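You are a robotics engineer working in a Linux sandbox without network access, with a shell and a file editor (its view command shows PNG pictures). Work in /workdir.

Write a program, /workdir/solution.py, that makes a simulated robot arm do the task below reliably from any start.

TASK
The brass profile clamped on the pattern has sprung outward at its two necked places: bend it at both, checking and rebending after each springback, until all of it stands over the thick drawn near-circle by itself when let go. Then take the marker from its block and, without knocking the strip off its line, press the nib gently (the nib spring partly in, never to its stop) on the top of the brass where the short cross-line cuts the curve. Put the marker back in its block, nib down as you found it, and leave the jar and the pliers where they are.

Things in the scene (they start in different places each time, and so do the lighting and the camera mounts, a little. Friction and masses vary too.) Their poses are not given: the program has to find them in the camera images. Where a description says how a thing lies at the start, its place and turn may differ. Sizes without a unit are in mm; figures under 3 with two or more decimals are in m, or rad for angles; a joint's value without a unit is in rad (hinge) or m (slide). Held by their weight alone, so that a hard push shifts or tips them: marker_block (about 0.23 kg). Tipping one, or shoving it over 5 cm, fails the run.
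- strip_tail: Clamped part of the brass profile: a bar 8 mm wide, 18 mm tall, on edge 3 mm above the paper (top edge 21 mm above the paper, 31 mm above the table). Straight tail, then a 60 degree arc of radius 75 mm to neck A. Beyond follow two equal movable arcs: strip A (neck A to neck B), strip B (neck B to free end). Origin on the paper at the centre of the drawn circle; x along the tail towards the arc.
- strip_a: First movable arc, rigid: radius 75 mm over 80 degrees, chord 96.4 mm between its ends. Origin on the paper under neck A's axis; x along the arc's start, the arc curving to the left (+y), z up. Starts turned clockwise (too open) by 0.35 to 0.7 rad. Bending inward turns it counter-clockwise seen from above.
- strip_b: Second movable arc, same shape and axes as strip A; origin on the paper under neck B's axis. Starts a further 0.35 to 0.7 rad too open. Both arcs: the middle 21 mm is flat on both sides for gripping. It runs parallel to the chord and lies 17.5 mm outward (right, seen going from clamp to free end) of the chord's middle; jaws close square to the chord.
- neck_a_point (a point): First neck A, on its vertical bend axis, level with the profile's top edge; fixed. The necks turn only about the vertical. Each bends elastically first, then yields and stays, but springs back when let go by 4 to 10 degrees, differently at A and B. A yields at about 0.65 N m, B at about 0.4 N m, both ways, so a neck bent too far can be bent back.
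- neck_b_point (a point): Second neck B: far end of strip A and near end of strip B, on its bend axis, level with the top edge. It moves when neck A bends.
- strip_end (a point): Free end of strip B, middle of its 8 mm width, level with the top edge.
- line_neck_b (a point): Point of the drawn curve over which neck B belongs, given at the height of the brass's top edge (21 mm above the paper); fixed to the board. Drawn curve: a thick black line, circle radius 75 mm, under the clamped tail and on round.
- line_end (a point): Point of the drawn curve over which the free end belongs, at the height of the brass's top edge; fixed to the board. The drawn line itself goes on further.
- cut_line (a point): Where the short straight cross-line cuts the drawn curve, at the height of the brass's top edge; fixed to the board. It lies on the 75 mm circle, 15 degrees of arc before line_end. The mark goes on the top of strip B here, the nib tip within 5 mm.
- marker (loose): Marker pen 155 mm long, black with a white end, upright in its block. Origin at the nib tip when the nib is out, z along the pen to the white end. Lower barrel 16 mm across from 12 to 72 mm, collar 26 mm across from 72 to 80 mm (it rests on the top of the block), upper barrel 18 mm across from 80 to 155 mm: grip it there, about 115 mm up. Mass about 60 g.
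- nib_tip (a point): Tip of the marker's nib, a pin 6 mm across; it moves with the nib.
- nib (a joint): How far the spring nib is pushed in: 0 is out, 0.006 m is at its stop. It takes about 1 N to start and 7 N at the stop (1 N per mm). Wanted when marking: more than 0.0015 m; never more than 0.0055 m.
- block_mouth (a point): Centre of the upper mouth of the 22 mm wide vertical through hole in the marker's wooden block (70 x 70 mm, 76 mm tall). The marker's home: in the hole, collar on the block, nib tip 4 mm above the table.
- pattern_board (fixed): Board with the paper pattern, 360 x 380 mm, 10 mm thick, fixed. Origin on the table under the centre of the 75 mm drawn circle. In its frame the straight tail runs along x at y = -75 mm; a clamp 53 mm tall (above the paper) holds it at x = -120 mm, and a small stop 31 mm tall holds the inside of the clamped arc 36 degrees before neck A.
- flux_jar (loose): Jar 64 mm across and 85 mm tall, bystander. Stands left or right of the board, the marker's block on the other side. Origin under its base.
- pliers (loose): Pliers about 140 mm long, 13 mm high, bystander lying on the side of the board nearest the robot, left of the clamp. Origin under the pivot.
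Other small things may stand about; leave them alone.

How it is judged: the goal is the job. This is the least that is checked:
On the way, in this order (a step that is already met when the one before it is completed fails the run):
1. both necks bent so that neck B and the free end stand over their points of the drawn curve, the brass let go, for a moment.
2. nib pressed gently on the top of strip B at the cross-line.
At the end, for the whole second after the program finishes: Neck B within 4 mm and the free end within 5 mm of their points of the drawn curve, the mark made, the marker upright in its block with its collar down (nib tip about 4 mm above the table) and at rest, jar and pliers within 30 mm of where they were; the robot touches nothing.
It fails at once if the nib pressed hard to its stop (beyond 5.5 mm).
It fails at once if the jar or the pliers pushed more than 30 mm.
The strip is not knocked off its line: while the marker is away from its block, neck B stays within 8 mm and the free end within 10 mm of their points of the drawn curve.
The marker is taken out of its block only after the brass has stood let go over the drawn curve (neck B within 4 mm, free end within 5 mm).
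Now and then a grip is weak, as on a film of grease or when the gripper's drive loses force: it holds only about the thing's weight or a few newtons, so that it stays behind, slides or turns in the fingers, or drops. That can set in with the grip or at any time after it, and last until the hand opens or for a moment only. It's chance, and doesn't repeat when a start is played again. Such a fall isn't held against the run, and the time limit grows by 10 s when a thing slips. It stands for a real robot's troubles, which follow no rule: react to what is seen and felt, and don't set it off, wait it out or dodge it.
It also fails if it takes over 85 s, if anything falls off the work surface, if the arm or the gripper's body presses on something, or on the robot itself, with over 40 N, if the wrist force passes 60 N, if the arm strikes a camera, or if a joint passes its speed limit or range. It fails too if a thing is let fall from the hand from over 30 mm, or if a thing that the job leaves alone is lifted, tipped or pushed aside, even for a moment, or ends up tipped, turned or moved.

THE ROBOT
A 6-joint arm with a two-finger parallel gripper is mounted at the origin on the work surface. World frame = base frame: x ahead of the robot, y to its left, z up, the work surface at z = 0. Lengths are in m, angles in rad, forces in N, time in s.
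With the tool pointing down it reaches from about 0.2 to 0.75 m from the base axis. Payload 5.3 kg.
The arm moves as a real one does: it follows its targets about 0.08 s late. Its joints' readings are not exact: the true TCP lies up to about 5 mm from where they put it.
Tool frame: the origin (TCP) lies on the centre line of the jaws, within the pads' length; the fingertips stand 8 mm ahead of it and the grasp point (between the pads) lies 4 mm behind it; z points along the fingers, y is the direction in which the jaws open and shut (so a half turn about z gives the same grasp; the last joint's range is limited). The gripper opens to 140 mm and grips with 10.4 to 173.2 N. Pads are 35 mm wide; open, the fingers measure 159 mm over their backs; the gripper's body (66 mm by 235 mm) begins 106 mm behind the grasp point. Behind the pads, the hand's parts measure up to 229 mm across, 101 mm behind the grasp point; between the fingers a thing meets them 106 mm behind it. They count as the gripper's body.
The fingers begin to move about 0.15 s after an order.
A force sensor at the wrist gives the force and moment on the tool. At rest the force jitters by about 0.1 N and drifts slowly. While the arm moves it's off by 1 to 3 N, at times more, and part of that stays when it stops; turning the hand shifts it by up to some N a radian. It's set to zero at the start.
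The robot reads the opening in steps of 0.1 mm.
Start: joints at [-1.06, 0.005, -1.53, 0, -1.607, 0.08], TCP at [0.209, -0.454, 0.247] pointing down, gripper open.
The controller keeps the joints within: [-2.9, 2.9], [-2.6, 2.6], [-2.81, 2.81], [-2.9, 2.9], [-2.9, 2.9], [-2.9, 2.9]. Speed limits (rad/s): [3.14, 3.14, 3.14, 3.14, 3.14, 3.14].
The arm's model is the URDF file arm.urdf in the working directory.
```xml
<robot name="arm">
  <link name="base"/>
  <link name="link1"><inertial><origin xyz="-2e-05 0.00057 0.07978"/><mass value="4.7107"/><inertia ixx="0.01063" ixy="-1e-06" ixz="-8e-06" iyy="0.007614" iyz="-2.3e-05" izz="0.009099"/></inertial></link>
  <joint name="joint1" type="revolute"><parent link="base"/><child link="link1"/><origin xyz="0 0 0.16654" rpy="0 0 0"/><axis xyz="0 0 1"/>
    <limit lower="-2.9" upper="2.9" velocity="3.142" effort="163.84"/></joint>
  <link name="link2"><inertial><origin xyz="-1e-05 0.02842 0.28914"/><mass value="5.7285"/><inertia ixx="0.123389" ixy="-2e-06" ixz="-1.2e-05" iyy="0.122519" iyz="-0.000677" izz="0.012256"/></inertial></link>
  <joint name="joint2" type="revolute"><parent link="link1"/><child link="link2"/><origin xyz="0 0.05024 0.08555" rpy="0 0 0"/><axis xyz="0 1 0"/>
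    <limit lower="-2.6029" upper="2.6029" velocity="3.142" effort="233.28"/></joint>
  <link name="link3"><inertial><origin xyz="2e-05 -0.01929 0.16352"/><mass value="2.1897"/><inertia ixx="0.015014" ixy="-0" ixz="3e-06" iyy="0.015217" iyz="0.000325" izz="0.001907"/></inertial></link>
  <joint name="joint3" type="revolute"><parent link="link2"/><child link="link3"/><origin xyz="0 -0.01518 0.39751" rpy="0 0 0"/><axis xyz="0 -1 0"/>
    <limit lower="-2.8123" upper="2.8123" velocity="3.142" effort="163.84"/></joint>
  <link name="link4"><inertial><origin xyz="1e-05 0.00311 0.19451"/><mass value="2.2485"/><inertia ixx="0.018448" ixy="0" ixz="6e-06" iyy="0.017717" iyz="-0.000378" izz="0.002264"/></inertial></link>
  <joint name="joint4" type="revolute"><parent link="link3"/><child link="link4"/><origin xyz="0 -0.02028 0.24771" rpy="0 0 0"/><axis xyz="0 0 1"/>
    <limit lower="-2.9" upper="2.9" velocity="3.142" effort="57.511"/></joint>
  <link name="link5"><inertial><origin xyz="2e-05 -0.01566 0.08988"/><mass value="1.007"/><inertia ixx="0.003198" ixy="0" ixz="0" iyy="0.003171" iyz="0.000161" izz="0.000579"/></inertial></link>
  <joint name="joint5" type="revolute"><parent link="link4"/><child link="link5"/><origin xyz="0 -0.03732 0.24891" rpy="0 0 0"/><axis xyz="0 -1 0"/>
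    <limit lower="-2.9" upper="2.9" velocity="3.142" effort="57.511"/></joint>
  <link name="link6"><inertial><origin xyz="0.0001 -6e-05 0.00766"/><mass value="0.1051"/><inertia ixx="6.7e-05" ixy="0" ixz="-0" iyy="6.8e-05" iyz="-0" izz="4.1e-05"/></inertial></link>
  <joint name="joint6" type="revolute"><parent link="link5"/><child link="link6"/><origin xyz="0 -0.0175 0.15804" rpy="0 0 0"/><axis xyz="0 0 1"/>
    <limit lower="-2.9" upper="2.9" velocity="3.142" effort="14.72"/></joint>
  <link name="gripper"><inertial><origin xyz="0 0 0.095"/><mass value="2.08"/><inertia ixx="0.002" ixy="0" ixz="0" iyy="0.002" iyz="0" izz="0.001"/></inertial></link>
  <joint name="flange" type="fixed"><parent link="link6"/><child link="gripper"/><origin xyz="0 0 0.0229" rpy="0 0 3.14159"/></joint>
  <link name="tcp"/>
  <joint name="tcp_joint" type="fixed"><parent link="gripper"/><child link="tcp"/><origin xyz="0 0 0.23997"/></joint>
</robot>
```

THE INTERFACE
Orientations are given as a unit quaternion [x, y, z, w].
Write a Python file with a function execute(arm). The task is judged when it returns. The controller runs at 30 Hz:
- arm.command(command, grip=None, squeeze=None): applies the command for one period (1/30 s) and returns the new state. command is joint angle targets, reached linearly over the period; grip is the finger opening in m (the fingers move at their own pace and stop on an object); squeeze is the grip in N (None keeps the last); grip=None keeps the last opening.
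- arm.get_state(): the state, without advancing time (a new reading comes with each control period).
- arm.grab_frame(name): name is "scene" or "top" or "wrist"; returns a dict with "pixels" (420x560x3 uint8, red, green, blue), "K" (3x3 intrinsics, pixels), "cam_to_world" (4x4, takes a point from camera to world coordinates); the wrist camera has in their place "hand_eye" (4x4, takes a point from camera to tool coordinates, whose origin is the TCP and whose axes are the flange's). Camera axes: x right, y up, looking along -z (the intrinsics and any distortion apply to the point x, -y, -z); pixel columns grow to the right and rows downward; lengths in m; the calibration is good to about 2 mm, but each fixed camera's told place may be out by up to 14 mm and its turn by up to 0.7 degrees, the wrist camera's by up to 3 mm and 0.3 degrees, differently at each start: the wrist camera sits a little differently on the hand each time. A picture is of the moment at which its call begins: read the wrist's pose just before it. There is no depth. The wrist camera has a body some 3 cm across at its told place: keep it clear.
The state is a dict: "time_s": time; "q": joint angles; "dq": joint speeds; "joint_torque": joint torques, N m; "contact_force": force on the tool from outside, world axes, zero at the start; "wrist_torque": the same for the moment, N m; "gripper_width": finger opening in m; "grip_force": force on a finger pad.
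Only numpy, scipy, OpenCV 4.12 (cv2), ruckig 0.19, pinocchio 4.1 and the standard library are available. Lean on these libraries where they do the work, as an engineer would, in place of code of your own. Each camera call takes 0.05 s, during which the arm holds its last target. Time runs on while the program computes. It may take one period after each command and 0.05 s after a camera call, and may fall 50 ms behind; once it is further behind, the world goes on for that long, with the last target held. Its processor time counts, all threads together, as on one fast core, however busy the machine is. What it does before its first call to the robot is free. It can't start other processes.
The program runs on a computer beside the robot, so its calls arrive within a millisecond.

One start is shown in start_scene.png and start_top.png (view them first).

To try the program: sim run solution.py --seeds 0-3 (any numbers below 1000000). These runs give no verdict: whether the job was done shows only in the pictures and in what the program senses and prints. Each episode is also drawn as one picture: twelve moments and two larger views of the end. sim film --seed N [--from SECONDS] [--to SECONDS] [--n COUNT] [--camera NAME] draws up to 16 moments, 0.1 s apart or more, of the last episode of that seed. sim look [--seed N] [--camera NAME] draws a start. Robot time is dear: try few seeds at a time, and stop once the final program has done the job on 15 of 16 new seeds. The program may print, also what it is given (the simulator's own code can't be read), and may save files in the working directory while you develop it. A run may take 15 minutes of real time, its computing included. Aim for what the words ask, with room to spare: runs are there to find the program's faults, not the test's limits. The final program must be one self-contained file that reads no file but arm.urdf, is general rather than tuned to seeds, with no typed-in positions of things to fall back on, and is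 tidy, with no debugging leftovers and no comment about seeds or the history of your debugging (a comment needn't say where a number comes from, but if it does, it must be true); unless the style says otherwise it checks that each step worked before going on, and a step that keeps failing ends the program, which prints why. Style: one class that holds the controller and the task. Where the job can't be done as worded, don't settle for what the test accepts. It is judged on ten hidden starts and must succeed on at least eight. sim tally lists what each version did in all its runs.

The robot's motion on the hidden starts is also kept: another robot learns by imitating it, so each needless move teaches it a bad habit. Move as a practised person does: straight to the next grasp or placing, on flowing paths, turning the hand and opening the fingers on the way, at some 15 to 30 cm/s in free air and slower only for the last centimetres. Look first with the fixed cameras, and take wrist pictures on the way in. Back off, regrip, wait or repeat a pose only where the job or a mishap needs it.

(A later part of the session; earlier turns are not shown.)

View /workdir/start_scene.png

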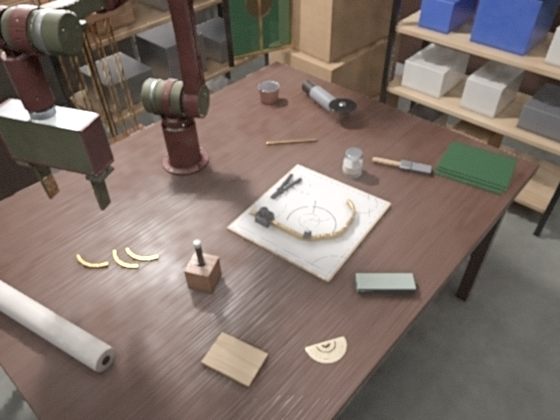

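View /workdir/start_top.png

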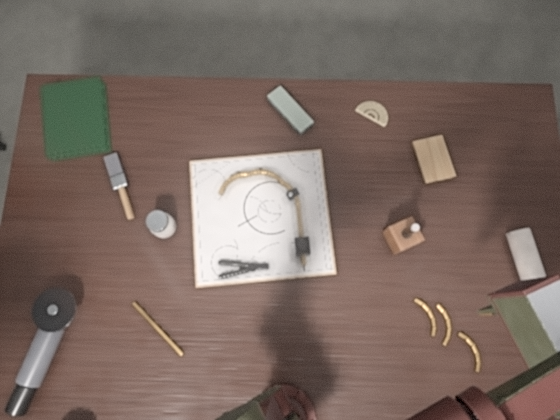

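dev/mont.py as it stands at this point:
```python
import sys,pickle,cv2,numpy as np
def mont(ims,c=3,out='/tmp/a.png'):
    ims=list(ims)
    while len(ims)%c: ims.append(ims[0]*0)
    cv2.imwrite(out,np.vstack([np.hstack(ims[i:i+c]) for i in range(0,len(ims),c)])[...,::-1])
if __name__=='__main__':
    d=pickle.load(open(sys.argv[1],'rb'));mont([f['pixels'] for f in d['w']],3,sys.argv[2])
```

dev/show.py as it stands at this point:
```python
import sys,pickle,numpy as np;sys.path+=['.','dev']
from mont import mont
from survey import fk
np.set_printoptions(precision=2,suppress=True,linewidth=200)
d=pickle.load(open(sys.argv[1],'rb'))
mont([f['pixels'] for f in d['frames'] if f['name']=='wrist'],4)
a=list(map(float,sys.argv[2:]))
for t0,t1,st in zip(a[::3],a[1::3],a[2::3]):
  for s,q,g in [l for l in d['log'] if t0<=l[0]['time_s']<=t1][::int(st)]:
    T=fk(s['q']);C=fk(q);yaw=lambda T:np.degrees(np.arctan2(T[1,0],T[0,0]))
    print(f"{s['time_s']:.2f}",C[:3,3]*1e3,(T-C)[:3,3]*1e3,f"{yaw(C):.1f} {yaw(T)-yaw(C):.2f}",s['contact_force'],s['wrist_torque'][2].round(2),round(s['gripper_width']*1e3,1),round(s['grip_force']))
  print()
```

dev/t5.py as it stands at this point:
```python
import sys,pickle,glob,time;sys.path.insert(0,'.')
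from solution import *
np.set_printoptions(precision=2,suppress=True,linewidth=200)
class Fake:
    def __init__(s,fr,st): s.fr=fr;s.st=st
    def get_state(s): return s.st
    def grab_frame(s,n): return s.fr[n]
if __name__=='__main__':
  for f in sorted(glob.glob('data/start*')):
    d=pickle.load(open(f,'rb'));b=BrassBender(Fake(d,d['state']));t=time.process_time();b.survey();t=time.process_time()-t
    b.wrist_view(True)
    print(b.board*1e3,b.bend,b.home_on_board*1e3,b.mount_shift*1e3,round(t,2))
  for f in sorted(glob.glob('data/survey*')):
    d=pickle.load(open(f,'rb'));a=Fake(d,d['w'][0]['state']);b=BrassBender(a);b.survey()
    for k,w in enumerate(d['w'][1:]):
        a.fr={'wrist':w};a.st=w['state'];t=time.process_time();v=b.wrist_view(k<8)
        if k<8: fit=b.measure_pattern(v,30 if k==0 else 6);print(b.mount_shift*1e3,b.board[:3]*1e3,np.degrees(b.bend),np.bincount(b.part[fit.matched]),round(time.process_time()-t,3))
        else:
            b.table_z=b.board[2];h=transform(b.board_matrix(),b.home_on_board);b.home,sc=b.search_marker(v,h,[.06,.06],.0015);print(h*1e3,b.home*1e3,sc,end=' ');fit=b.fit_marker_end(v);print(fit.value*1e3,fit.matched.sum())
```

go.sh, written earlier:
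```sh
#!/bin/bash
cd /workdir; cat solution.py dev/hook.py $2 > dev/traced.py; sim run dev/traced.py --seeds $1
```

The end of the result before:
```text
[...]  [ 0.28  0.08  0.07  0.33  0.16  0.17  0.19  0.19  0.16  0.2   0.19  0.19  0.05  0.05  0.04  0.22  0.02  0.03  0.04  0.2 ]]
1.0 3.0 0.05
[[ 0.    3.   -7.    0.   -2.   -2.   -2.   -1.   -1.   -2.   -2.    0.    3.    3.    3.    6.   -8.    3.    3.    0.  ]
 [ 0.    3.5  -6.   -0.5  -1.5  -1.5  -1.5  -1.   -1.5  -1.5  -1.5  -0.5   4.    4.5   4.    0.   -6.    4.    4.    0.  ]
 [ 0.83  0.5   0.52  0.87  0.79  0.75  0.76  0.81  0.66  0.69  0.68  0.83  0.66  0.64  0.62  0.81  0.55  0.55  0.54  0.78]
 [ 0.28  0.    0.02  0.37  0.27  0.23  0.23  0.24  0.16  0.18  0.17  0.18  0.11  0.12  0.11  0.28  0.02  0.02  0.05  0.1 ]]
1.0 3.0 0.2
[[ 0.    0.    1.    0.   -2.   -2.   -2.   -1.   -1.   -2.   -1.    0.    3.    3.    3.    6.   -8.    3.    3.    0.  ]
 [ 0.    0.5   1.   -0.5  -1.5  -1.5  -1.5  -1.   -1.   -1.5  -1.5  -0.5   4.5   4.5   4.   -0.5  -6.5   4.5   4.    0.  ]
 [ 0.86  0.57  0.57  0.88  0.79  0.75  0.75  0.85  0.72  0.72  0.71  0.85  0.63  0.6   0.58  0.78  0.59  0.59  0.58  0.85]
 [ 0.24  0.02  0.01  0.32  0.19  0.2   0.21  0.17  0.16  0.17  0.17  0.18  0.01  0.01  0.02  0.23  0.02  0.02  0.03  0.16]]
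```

```bash
cd /workdir; cat > dev/x_drop.py <<'E'
def _run(self):
    self.survey();self.reach_brass();self.shape_brass();self.take_marker()
    clear = self.table_z + BLOCK_TOP + NIB_REACH
    self.start_rise(clear + 0.025, STEADY)
    self.follow(until=lambda: self.pose[2] > clear + 0.004)
    spot = transform(self.board_matrix(), RADIUS * heading(CUT) + BRASS_Z * UP)
    self.start_move(np.r_[spot[:2], self.goal[2:]], FAST)
    self.wait(0.3 if self.home[1]<0 else 0.6);self.opening=0.05;self.wait(.3);at=self.pose.copy();self.follow()
    self.start_move(np.r_[at[:2],.25,at[3:]],FAST);self.follow()
    for i in range(4): self.wrist_view();self.wait(.5)
    self.fixed_view('top')
BrassBender.run=_run
E
dev/go.sh 3-4 dev/x_drop.py | grep -v measure_pattern
```

```text
seed 3: ran (21.76 s, 0.26 s of it while the program computed)
  peaks (forces smoothed over 0.04 s; joint_speed as a share of its limit): {'wrist_N': 20.29, 'joint_speed': 0.21}
  printed:
    0.00 [0] search_marker (array([407.91, 381.2 ,  10.71]), np.float32(222.40991))
    2.62 [1] calibrate_mount [-0.36 -0.17  0.23]
    3.49 [2] calibrate_mount [-0.34 -0.17  0.23]
    4.41 [2] close_jaws (0.008701, 0.008701, 85.06199455401281, array([-1.39, -1.58,  0.2 ]))
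    spring [6.02 7.3 ]
    8.54 [4] close_jaws (0.008813999999999999, 0.008813999999999999, 86.0571620272458, array([ 0.28, -6.92, -1.39]))
    12.89 [8] search_marker (array([405.3 , 394.69,   1.3 ]), np.float32(208.156))
    13.68 [9] fit_marker_end (array([404.67, 392.14,   1.3 ]), (np.float64(8.96020798918256), np.int64(22)))
    14.62 [9] close_jaws (0.017289, 0.017289, 39.97027862817049, array([-1.5 , -0.34, -0.98]))
    data/run_219571359.pkl
seed 4: ran (28.21 s, 0.16 s of it while the program computed)
  peaks (forces smoothed over 0.04 s; joint_speed as a share of its limit): {'wrist_N': 17.02, 'joint_speed': 0.24}
  printed:
    0.00 [0] search_marker (array([ 453.4 , -396.84,   -1.72]), np.float32(237.50986))
    2.98 [1] calibrate_mount [-0.94 -0.16 -2.53]
    3.79 [2] calibrate_mount [-0.87 -0.17 -2.72]
    4.71 [2] close_jaws (0.008701, 0.008701, 85.88581122290819, array([-1.76, -3.54,  0.06]))
    spring [5.78 7.38]
    9.18 [4] close_jaws (0.008813999999999999, 0.008813999999999999, 85.96892516558, array([ 2.85, -2.55,  1.51]))
    spring [5.75 7.72]
    12.89 [7] close_jaws (0.008813999999999999, 0.008813999999999999, 87.30900429189205, array([ 2.88, -0.04, -0.72]))
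    17.64 [11] search_marker (array([ 466.63, -400.14,    0.41]), np.float32(218.83344))
    18.43 [12] fit_marker_end (array([ 468.69, -397.71,    0.41]), (np.float64(8.792057412960135), np.int64(22)))
    19.38 [12] close_jaws (0.017289, 0.017289, 39.982086941599846, array([ 3.19, -0.45, -0.2 ]))
    data/run_219595716.pkl
seed 3 drawn, picture: /workdir/pics/film_31_3.png
seed 4 drawn, picture: /workdir/pics/film_31_4.png
2 run
```

```bash
cd /workdir; python3 -c "
import sys;sys.path+=['dev']
import pickle;from mont import mont
ims=[]
for n in ('219571359','219595716'):
    d=pickle.load(open(f'data/run_{n}.pkl','rb'));ims+=[d['frames'][k]['pixels'] for k in(-5,-2,-1)]
mont(ims,3)"; sim film --seed 3 --from 15.5 --to 19 --n 12
```

View /tmp/a.png

```text
picture: /workdir/pics/part_0_3.png
```

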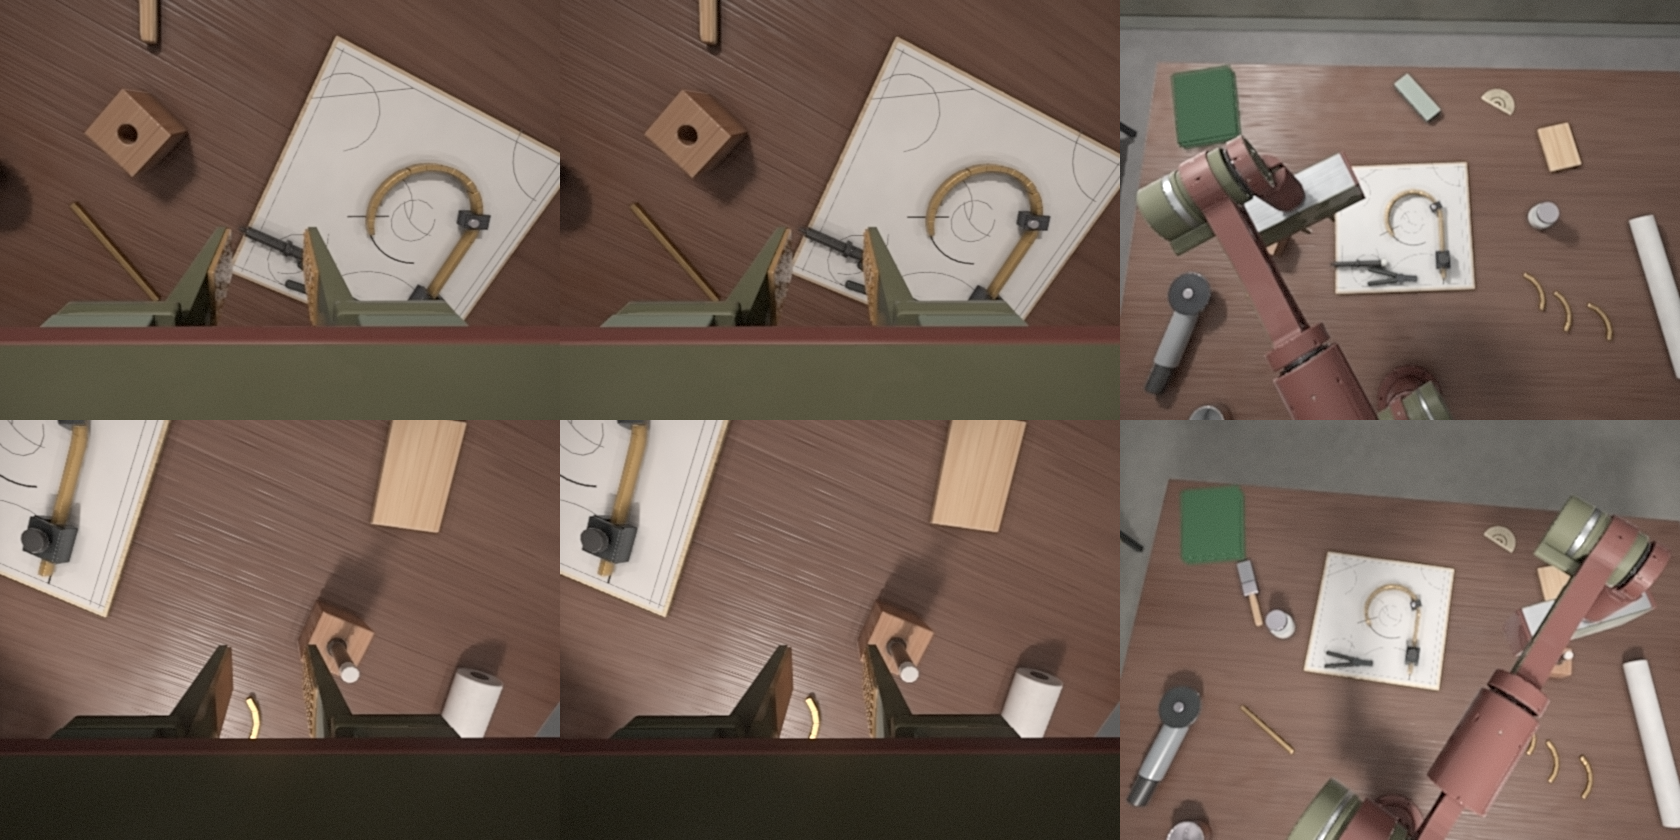

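```bash
cd /workdir; python3 dev/show.py data/run_219595716.pkl 19.3 21.2 2;  python3 -c "
import pickle,cv2
d=pickle.load(open('data/run_219571359.pkl','rb'))
cv2.imwrite('/tmp/a.png',cv2.resize(d['frames'][-2]['pixels'][200:320,210:350,::-1],None,fx=6,fy=6,interpolation=cv2.INTER_CUBIC))"; sim tally
```

View /workdir/pics/part_0_3.png

View /tmp/a.png

```text
19.31 [ 468.69 -397.71  111.41] [-0.47 -0.94  0.31] 22.1 0.02 [2.87 0.22 0.42] 0.04 17.6 14
19.38 [ 468.69 -397.71  111.41] [-0.37 -0.83  0.31] 22.1 0.03 [ 3.19 -0.45 -0.2 ] 0.04 17.3 40
19.49 [ 468.69 -397.71  111.54] [-0.27 -0.72  0.17] 22.1 0.03 [ 3.34 -0.74 -0.23] 0.05 17.3 40
19.56 [ 468.69 -397.71  112.47] [-0.06 -0.45 -0.8 ] 22.1 0.02 [ 3.47 -0.88  0.34] 0.05 17.7 7
19.62 [ 468.69 -397.71  115.01] [ 0.12 -0.19 -3.37] 22.1 0.01 [ 3.49 -0.64  0.27] 0.04 17.9 2
19.69 [ 468.69 -397.71  119.81] [ 0.1  -0.11 -8.15] 22.1 0.01 [ 4.1  -1.62 -1.59] 0.03 17.9 2
19.76 [ 468.69 -397.71  127.01] [ -1.06   0.75 -12.89] 22.1 0.01 [ 2.65 -0.33 -2.54] 0.02 17.9 2
19.82 [ 468.69 -397.71  136.47] [ -1.69   1.22 -16.59] 22.1 0.01 [ 3.06 -0.55 -1.98] 0.04 17.9 2
19.89 [ 468.69 -397.71  147.54] [ -1.59   1.15 -18.04] 22.1 0.01 [ 4.02 -0.99 -1.62] 0.04 18.0 2
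19.96 [ 468.69 -397.71  159.41] [ -1.01   0.72 -17.73] 22.1 0.01 [ 3.55 -1.04 -0.43] 0.03 18.3 2
20.02 [ 468.69 -397.71  171.3 ] [ -0.56   0.38 -17.15] 22.1 0.01 [ 4.28 -0.69 -0.39] 0.04 18.2 2
20.09 [ 468.69 -397.71  182.47] [ -0.31   0.18 -16.16] 22.1 0.01 [ 3.55 -0.87  0.36] 0.05 13.6 0
20.16 [ 468.69 -397.68  192.1 ] [ -0.11   0.01 -14.46] 22.1 0.01 [ 3.93 -0.68  1.58] 0.04 3.3 0
20.23 [ 468.79 -397.01  199.5 ] [ -0.17  -0.69 -11.95] 22.1 0.01 [ 4.29 -0.66  0.64] 0.05 0.8 0
20.29 [ 469.17 -394.5   204.5 ] [-0.41 -2.41 -8.76] 22.1 -0.02 [ 3.38 -1.85  1.57] 0.04 0.5 0
20.36 [ 470.   -388.94  207.2 ] [-0.83 -5.39 -5.58] 22.1 -0.03 [ 2.98 -2.47  1.71] 0.04 0.5 0
20.43 [ 471.38 -379.71  208.24] [-0.34 -9.82 -1.68] 22.1 -0.06 [ 4.23 -3.83  0.9 ] 0.05 0.5 0
20.49 [ 473.3  -366.81  208.41] [  0.22 -14.24   1.77] 22.1 -0.07 [ 2.95 -3.73  2.07] 0.04 0.5 0
20.56 [ 475.69 -350.86  208.41] [ -1.19 -16.51   2.37] 22.1 -0.06 [ 3.11 -2.63 -0.13] 0.04 0.5 0
20.62 [ 478.35 -333.06  208.41] [ -2.87 -17.44   2.28] 22.1 -0.04 [ 3.18 -1.83  0.23] 0.04 7.0 0
20.69 [ 481.1  -314.63  208.41] [ -4.2  -17.38   2.32] 22.1 -0.02 [ 2.3  -1.05  0.02] 0.04 23.5 0
20.76 [ 483.86 -296.17  208.41] [ -4.17 -17.42   2.44] 22.1 0.01 [ 3.28 -1.62 -0.65] 0.04 41.4 0
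20.82 [ 486.62 -277.7   208.41] [ -4.11 -17.38   2.56] 22.1 0.02 [ 2.97 -1.28  0.28] 0.05 47.9 0
20.89 [ 489.37 -259.24  208.41] [ -4.1  -17.35   2.63] 22.1 0.03 [ 3.43 -0.97 -0.3 ] 0.04 49.5 0
20.96 [ 492.13 -240.78  208.41] [ -4.12 -17.37   2.68] 22.1 0.04 [ 3.26 -0.37 -0.3 ] 0.04 49.8 0
21.02 [ 494.89 -222.32  208.41] [ -4.15 -17.4    2.72] 22.1 0.04 [ 2.01 -0.71  0.37] 0.04 49.9 0
21.09 [ 497.65 -203.86  208.41] [ -4.19 -17.45   2.74] 22.1 0.04 [ 3.23 -0.56 -0.02] 0.03 49.9 0
21.16 [ 500.41 -185.4   208.41] [ -4.23 -17.51   2.76] 22.1 0.04 [ 2.85 -0.83  0.18] 0.03 49.9 0

version 1, dev/grab.py: 2 runs, on seeds 0-1; peak wrist force 0 N, highest fall 0 mm, largest shift of a thing to be left alone 0 mm
version 2, dev/survey.py: 2 runs, on seeds 0-1; peak wrist force 8 N, highest fall 0 mm, largest shift of a thing to be left alone 0 mm
version 3, dev/grab.py: 20 runs, on seeds 2-21; peak wrist force 0 N, highest fall 0 mm, largest shift of a thing to be left alone 0 mm
version 4, dev/traced.py: 1 runs, on seeds 0; peak wrist force 14 N, highest fall 0 mm, largest shift of a thing to be left alone 0 mm
version 5, dev/traced.py: 4 runs, on seeds 1-4; peak wrist force 53 N, highest fall 0 mm, largest shift of a thing to be left alone 0 mm
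version 6, dev/traced.py: 2 runs, on seeds 3-4; peak wrist force 20 N, highest fall 81 mm, largest shift of a thing to be left alone 0 mm
The program as it stands hasn't run.
```

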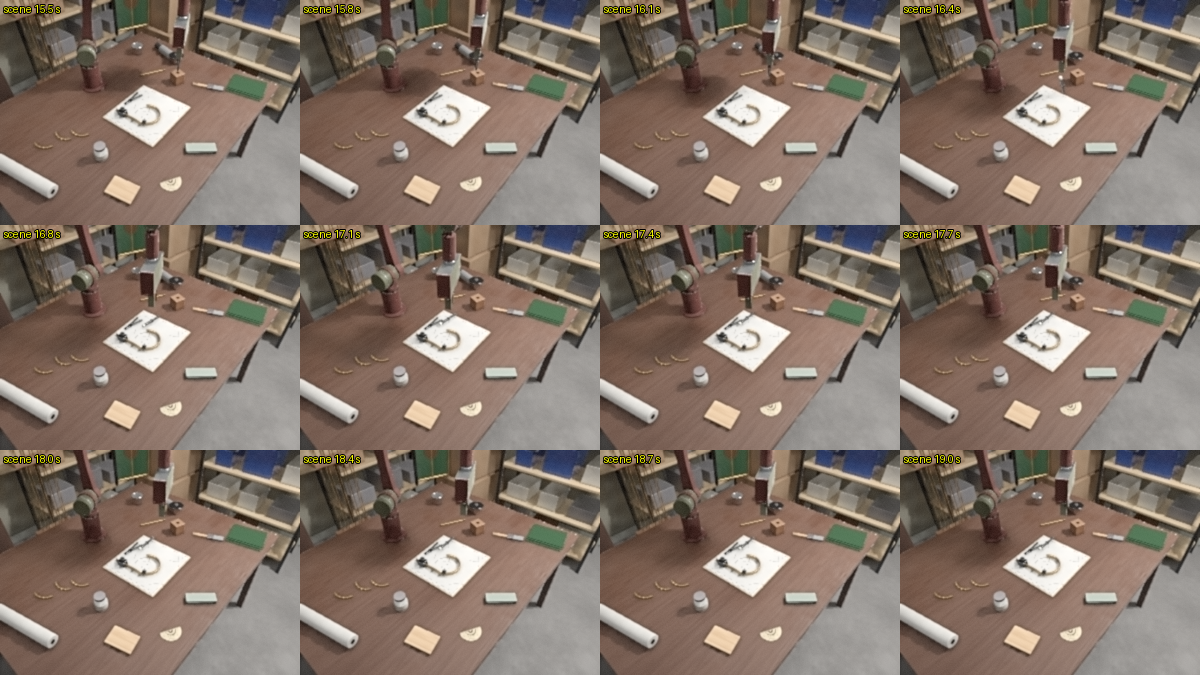

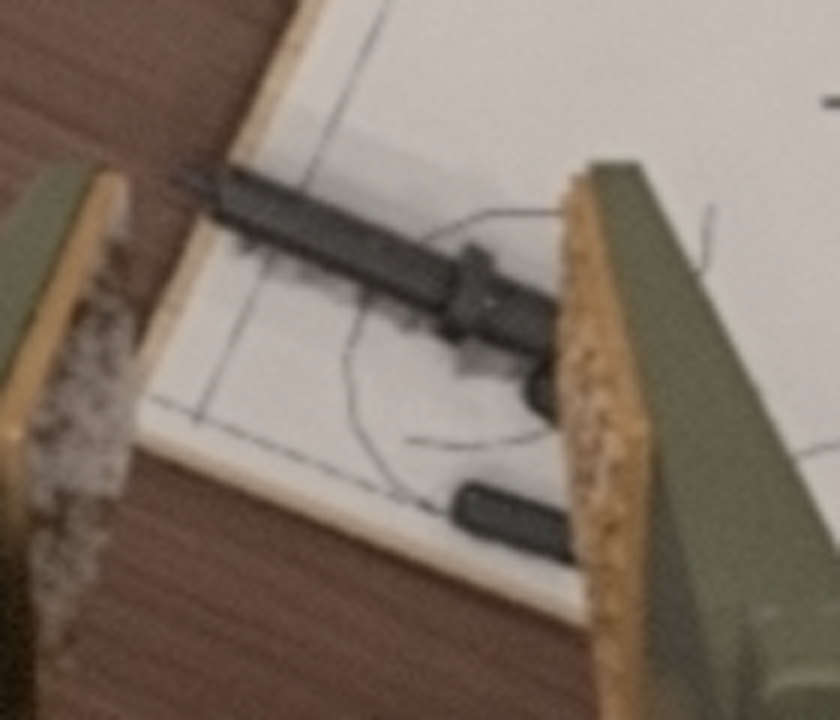

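```bash
cd /workdir; cat > dev/t9.py <<'E'
import sys;sys.path+=['.','dev']
from t5 import *
import itertools
def skin(span,n):
    fan=heading(np.linspace(-span,span,n))
    return np.concatenate([.0087*fan+h*UP for h in np.arange(.137,.155,.0015)]+[r*fan+.155*UP for r in(.0087,.008,.007,.006,.005)])
def detail(f,s2,c):
    L=np.log(colour_layers(f['pixels'])[BLUE]+10)
    return np.tanh((L-cv2.GaussianBlur(L,(0,0),s2))/c)
def look(D,f,mount,pts,s):
    P=pts[None]*[1,-1,-1]+(.111+s[:,None,None])*UP
    v=sample(D,project(f['K'],mount,P));v-=v.mean(1,keepdims=True);return v/np.linalg.norm(v,axis=1,keepdims=True)
S=np.arange(-.02,.0451,.0005)
ds=[pickle.load(open(fn,'rb')) for fn in sorted(glob.glob('data/run_*'))]
for span,s2,cc in itertools.product((.8,1.1),(2.,3.5),(.05,.3)):
  sk=skin(span,11);out=[]
  for d in ds:
    held=[f for f in d['frames'] if .015<f['state']['gripper_width']<.02]
    mount=placement(d['notes'][-1][2]['mount_shift'])@held[0]['hand_eye'];ref=look(detail(held[0],s2,cc),held[0],mount,sk,np.zeros(1))[0]
    for f in held[1:]:
        c=np.nan_to_num(look(detail(f,s2,cc),f,mount,sk,S)@ref);i=c.argmax();far=(abs(S-S[i])>.005)
        out.append([S[i]*1e3,c[i],c[i]-c[far].max()])
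  print(span,s2,cc);print(np.array(out).T)
b=BrassBender(Fake(None,ds[0]['frames'][0]['state']))
for bx,by,byaw in((.47,0,-.33),(.61,.05,.33),(.61,-.05,-.33)):
 for hx,hy in((.4,.42),(.55,-.43),(.53,.3)):
  for sg in(-1,1):
    B=placement([bx,by,0],byaw);p=transform(B,np.array([.12,0,.03]));az=np.arctan2(hy,hx)
    way=[b.goal,np.r_[p[:2],.15,byaw+sg*np.pi/2,0],np.r_[p,byaw+sg*np.pi/2,.785],np.r_[p[:2],.21,byaw+sg*np.pi/2,.5],np.r_[hx,hy,.21,az+sg*np.pi/2,-.785],np.r_[hx,hy,.11,az+sg*np.pi/2,-.785],np.r_[hx,hy,.2,az+sg*np.pi/2,0]]
    q=b.joints;Q=[]
    for u,v in zip(way,way[1:]):
        for s in np.linspace(0,1,40): q=b.inverse(u+s*(v-u),q);Q.append(q)
    Q=np.array(Q);print(bx,hx,hy,sg,Q.min(0),Q.max(0))
E
OPENBLAS_NUM_THREADS=1 python3 dev/t9.py
```

```text
0.8 2.0 0.05
[[ 0.   -0.5  -0.5   0.   -0.5  -0.5  -0.5   0.   -0.5  -0.5  -0.5   0.    0.    0.    0.    6.5  -0.5  -0.5  -0.5   0.  ]
 [ 0.89  0.71  0.72  0.93  0.9   0.82  0.81  0.95  0.75  0.76  0.75  0.97  0.86  0.78  0.78  0.98  0.83  0.81  0.77  0.94]
 [ 0.71  0.43  0.41  0.72  0.48  0.42  0.46  0.46  0.12  0.2   0.17  0.6   0.72  0.65  0.68  0.66  0.29  0.36  0.31  0.38]]
0.8 2.0 0.3
[[ 0.   -0.5  -0.5   0.   -0.5  -0.5  -0.5   0.   -0.5  -0.5  -0.5   0.    0.    0.    0.    6.5  -0.5  -0.5  -0.5   0.  ]
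 [ 0.9   0.77  0.8   0.94  0.92  0.86  0.86  0.97  0.78  0.79  0.79  0.98  0.91  0.85  0.85  0.99  0.86  0.85  0.84  0.96]
 [ 0.55  0.54  0.56  0.58  0.58  0.58  0.58  0.48  0.09  0.15  0.15  0.59  0.71  0.7   0.71  0.63  0.17  0.26  0.25  0.25]]
0.8 3.5 0.05
[[ 0.   -0.5  -0.5   0.   -0.5  -0.5  -1.    0.    0.   -0.5  -0.5   0.    0.    0.    0.    6.5  -0.5  -1.   -1.    0.  ]
 [ 0.95  0.57  0.59  0.97  0.91  0.79  0.8   0.97  0.7   0.7   0.71  0.97  0.87  0.8   0.8   0.99  0.82  0.78  0.75  0.95]
 [ 0.68  0.39  0.35  0.76  0.57  0.42  0.46  0.6   0.16  0.26  0.25  0.57  0.7   0.65  0.61  0.7   0.27  0.27  0.26  0.49]]
0.8 3.5 0.3
[[ 0.   -0.5  -0.5   0.   -0.5  -0.5  -0.5   0.    0.   -0.5   0.    0.    0.    0.    0.    6.5  -0.5  -0.5  -0.5   0.  ]
 [ 0.95  0.75  0.78  0.97  0.92  0.86  0.84  0.98  0.77  0.77  0.78  0.98  0.91  0.85  0.85  0.99  0.86  0.84  0.82  0.97]
 [ 0.69  0.47  0.53  0.81  0.62  0.53  0.54  0.63  0.15  0.22  0.23  0.47  0.79  0.79  0.8   0.78  0.26  0.33  0.36  0.37]]
1.1 2.0 0.05
[[ 0.    0.   -0.5   0.   -0.5  -0.5  -0.5   0.   -0.5  -0.5  -0.5   0.    0.    0.    0.    6.5  -0.5  -0.5  -0.5   0.  ]
 [ 0.94  0.75  0.74  0.95  0.89  0.81  0.82  0.95  0.74  0.75  0.75  0.96  0.78  0.75  0.76  0.98  0.85  0.84  0.8   0.93]
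 [ 0.75  0.51  0.5   0.73  0.56  0.54  0.53  0.56  0.27  0.36  0.34  0.69  0.52  0.52  0.54  0.63  0.38  0.38  0.37  0.49]]
1.1 2.0 0.3
[[ 0.   -0.5  -0.5   0.   -0.5  -0.5  -0.5   0.    0.   -0.5   0.    0.    0.    0.    0.    6.5   0.   -0.5  -0.5   0.  ]
 [ 0.94  0.82  0.81  0.96  0.91  0.85  0.84  0.97  0.77  0.78  0.77  0.98  0.85  0.82  0.83  0.99  0.86  0.87  0.85  0.95]
 [ 0.64  0.61  0.62  0.64  0.66  0.67  0.65  0.58  0.28  0.34  0.34  0.69  0.66  0.6   0.62  0.66  0.28  0.41  0.39  0.44]]
1.1 3.5 0.05
[[ 0.   -0.5  -0.5   0.   -0.5  -1.   -1.    0.    0.   -0.5   0.    0.    0.    0.    0.    6.5   0.   -0.5  -0.5   0.  ]
 [ 0.96  0.63  0.63  0.97  0.91  0.81  0.83  0.96  0.68  0.68  0.69  0.97  0.83  0.77  0.77  0.98  0.86  0.81  0.8   0.96]
 [ 0.65  0.38  0.38  0.74  0.57  0.44  0.47  0.68  0.22  0.21  0.24  0.68  0.48  0.45  0.43  0.58  0.27  0.26  0.28  0.53]]
1.1 3.5 0.3
[[ 0.   -0.5  -0.5   0.   -0.5  -0.5  -0.5   0.    0.   -0.5   0.    0.    0.    0.    0.    6.5  -0.5  -0.5  -0.5   0.  ]
 [ 0.96  0.79  0.79  0.98  0.92  0.85  0.84  0.98  0.74  0.75  0.75  0.98  0.86  0.82  0.82  0.99  0.87  0.86  0.84  0.97]
 [ 0.77  0.52  0.55  0.85  0.64  0.57  0.57  0.67  0.24  0.27  0.27  0.69  0.67  0.63  0.64  0.81  0.33  0.35  0.34  0.49]]
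0.47 0.4 0.42 -1 [-1.06 -0.1  -1.71 -0.56 -1.77  0.08] [ 0.88  0.75 -1.24  0.71 -1.43  2.42]
0.47 0.4 0.42 1 [-1.06 -0.1  -1.71 -0.67 -1.71 -2.09] [ 1.33  0.5  -1.4   0.79 -1.29  0.08]
0.47 0.55 -0.43 -1 [-1.06 -0.1  -1.71 -0.56 -1.82  0.08] [ 0.39  0.77 -0.86  0.75 -1.43  2.42]
0.47 0.55 -0.43 1 [-1.06 -0.1  -1.71 -0.71 -1.76 -2.09] [ 0.    0.77 -0.99  0.79 -1.29  0.08]
0.47 0.53 0.3 -1 [-1.06 -0.1  -1.71 -0.56 -1.77  0.08] [ 0.58  0.75 -1.2   0.72 -1.43  2.42]
0.47 0.53 0.3 1 [-1.06 -0.1  -1.71 -0.68 -1.71 -2.09] [ 1.01  0.57 -1.31  0.79 -1.29  0.08]
0.61 0.4 0.42 -1 [-1.06 -0.09 -1.67 -0.78 -1.77  0.08] [ 0.88  0.77 -0.96  0.71 -1.34  2.1 ]
0.61 0.4 0.42 1 [-1.06 -0.09 -1.67 -0.67 -1.94 -2.06] [ 1.33  1.1  -0.52  0.68 -1.49  0.08]
0.61 0.55 -0.43 -1 [-1.06 -0.09 -1.67 -0.78 -1.82  0.08] [ 0.57  0.77 -0.86  0.75 -1.34  2.1 ]
0.61 0.55 -0.43 1 [-1.06 -0.09 -1.67 -0.71 -1.94 -2.06] [ 0.18  1.1  -0.52  0.68 -1.49  0.08]
0.61 0.53 0.3 -1 [-1.06 -0.09 -1.67 -0.78 -1.77  0.08] [ 0.58  0.77 -0.96  0.72 -1.34  2.1 ]
0.61 0.53 0.3 1 [-1.06 -0.09 -1.67 -0.68 -1.94 -2.06] [ 1.01  1.1  -0.52  0.68 -1.49  0.08]
0.61 0.4 0.42 -1 [-1.06 -0.02 -1.59 -0.64 -1.89  0.08] [ 0.88  1.1  -0.62  0.71 -1.5   2.19]
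0.61 0.4 0.42 1 [-1.06 -0.02 -1.59 -0.67 -1.71 -1.94] [ 1.33  0.77 -0.95  0.78 -1.4   0.08]
0.61 0.55 -0.43 -1 [-1.06 -0.02 -1.59 -0.64 -1.89  0.08] [ 0.27  1.1  -0.62  0.75 -1.5   2.19]
0.61 0.55 -0.43 1 [-1.06 -0.02 -1.59 -0.71 -1.76 -1.94] [-0.07  0.77 -0.95  0.78 -1.4   0.08]
0.61 0.53 0.3 -1 [-1.06 -0.02 -1.59 -0.64 -1.89  0.08] [ 0.58  1.1  -0.62  0.72 -1.5   2.19]
0.61 0.53 0.3 1 [-1.06 -0.02 -1.59 -0.68 -1.71 -1.94] [ 1.01  0.77 -0.95  0.78 -1.4   0.08]
```

```bash
cd /workdir; cat > dev/t10.py <<'E'
import sys;sys.path+=['.','dev']
from t5 import *
from scipy.optimize import brentq
for fn in sorted(glob.glob('data/run_*'))[1:]:
    d=pickle.load(open(fn,'rb'));a=Fake(None,d['frames'][0]['state']);b=BrassBender(a);print(fn);L=None
    for name,k,st in d['notes']:
        if name!='measure_pattern' or k<3: continue
        w=d['frames'][k];wd=w['state']['gripper_width']
        if .015<wd<.02: break
        b.mount_shift,b.board,b.bend=st['mount_shift'],st['board'],st['bend'];a.fr={'wrist':w};a.st=w['state'];v=b.wrist_view();fit=b.measure_pattern(v)
        T=np.linalg.inv(b.board_matrix())@v.tool
        if wd<.012:
            loc=lambda B:transform(np.linalg.inv(arc_placements([b.bend[0],B])[1]),T[:3,3])
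            B=brentq(lambda B:np.linalg.norm(loc(B)[:2])-.0743,b.bend[1]-.2,b.bend[1]+.2)
            L=np.degrees([b.bend[0],b.bend[1],B,np.arctan2(T[1,0],T[0,0])-b.bend[0]]);print('   L',L,(loc(B)[0]*1e3).round(1))
        else: F=np.degrees(b.bend);print('F',F,'S',L-F[[0,1,1,1]])
E
OPENBLAS_NUM_THREADS=1 python3 dev/t10.py
```

```text
data/run_219220220.pkl
   L [4.62 4.39 5.07 5.58] -0.2
F [-1.46 -2.67] S [6.08 7.06 7.74 8.26]
   L [4.94 5.57 6.37 6.24] 2.1
   L [5.95 6.42 7.85 7.85] 2.0
F [0.25 0.52] S [5.7  5.9  7.33 7.33]
data/run_219221506.pkl
   L [4.91 4.21 3.88 5.32] -0.2
F [-0.8  -3.36] S [5.71 7.57 7.24 8.68]
   L [6.22 4.01 3.86 5.1 ] -0.1
   L [6.37 7.53 7.23 8.46] -0.1
F [0.54 0.01] S [5.83 7.52 7.22 8.45]
data/run_219225759.pkl
   L [4.56 5.28 4.24 5.59] -0.1
F [-1.42 -2.98] S [5.99 8.26 7.23 8.58]
   L [4.71 7.75 6.63 7.35] 1.1
   L [5.74 8.5  7.36 8.1 ] 0.8
F [-0.02 -0.21] S [5.75 8.71 7.57 8.31]
data/run_219232139.pkl
   L [5.13 3.75 3.16 5.05] 0.3
F [-0.93 -3.44] S [6.06 7.19 6.6  8.49]
   L [7.31 2.85 2.56 3.76] 1.5
   L [7.5  8.03 6.86 7.87] 1.6
F [ 1.63 -0.39] S [5.86 8.42 7.25 8.25]
   L [-3.47 -2.46 -2.32 -1.78] -0.5
   L [-5.48 -2.81 -2.93 -2.17] -0.2
F [-0.01 -0.1 ] S [-5.47 -2.71 -2.83 -2.08]
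data/run_219571359.pkl
   L [4.75 4.18 4.04 5.35] 0.1
F [-1.27 -3.12] S [6.02 7.3  7.16 8.47]
   L [4.81 6.59 5.48 6.3 ] 1.0
   L [6.   7.12 6.12 7.06] 1.0
F [ 0.09 -1.18] S [5.91 8.3  7.3  8.24]
data/run_219595716.pkl
   L [4.72 4.15 3.85 5.44] -0.3
F [-1.05 -3.24] S [5.78 7.38 7.09 8.67]
   L [6.64 3.3  3.24 4.58] -0.0
   L [6.92 7.72 7.23 8.28] 0.4
F [ 1.17 -0.01] S [5.75 7.72 7.24 8.28]
   L [-3.98 -1.04 -1.3  -0.89] -0.1
   L [-5.53 -0.2  -1.7  -1.1 ] -0.0
F [-0.02 -0.19] S [-5.51 -0.01 -1.51 -0.91]
```

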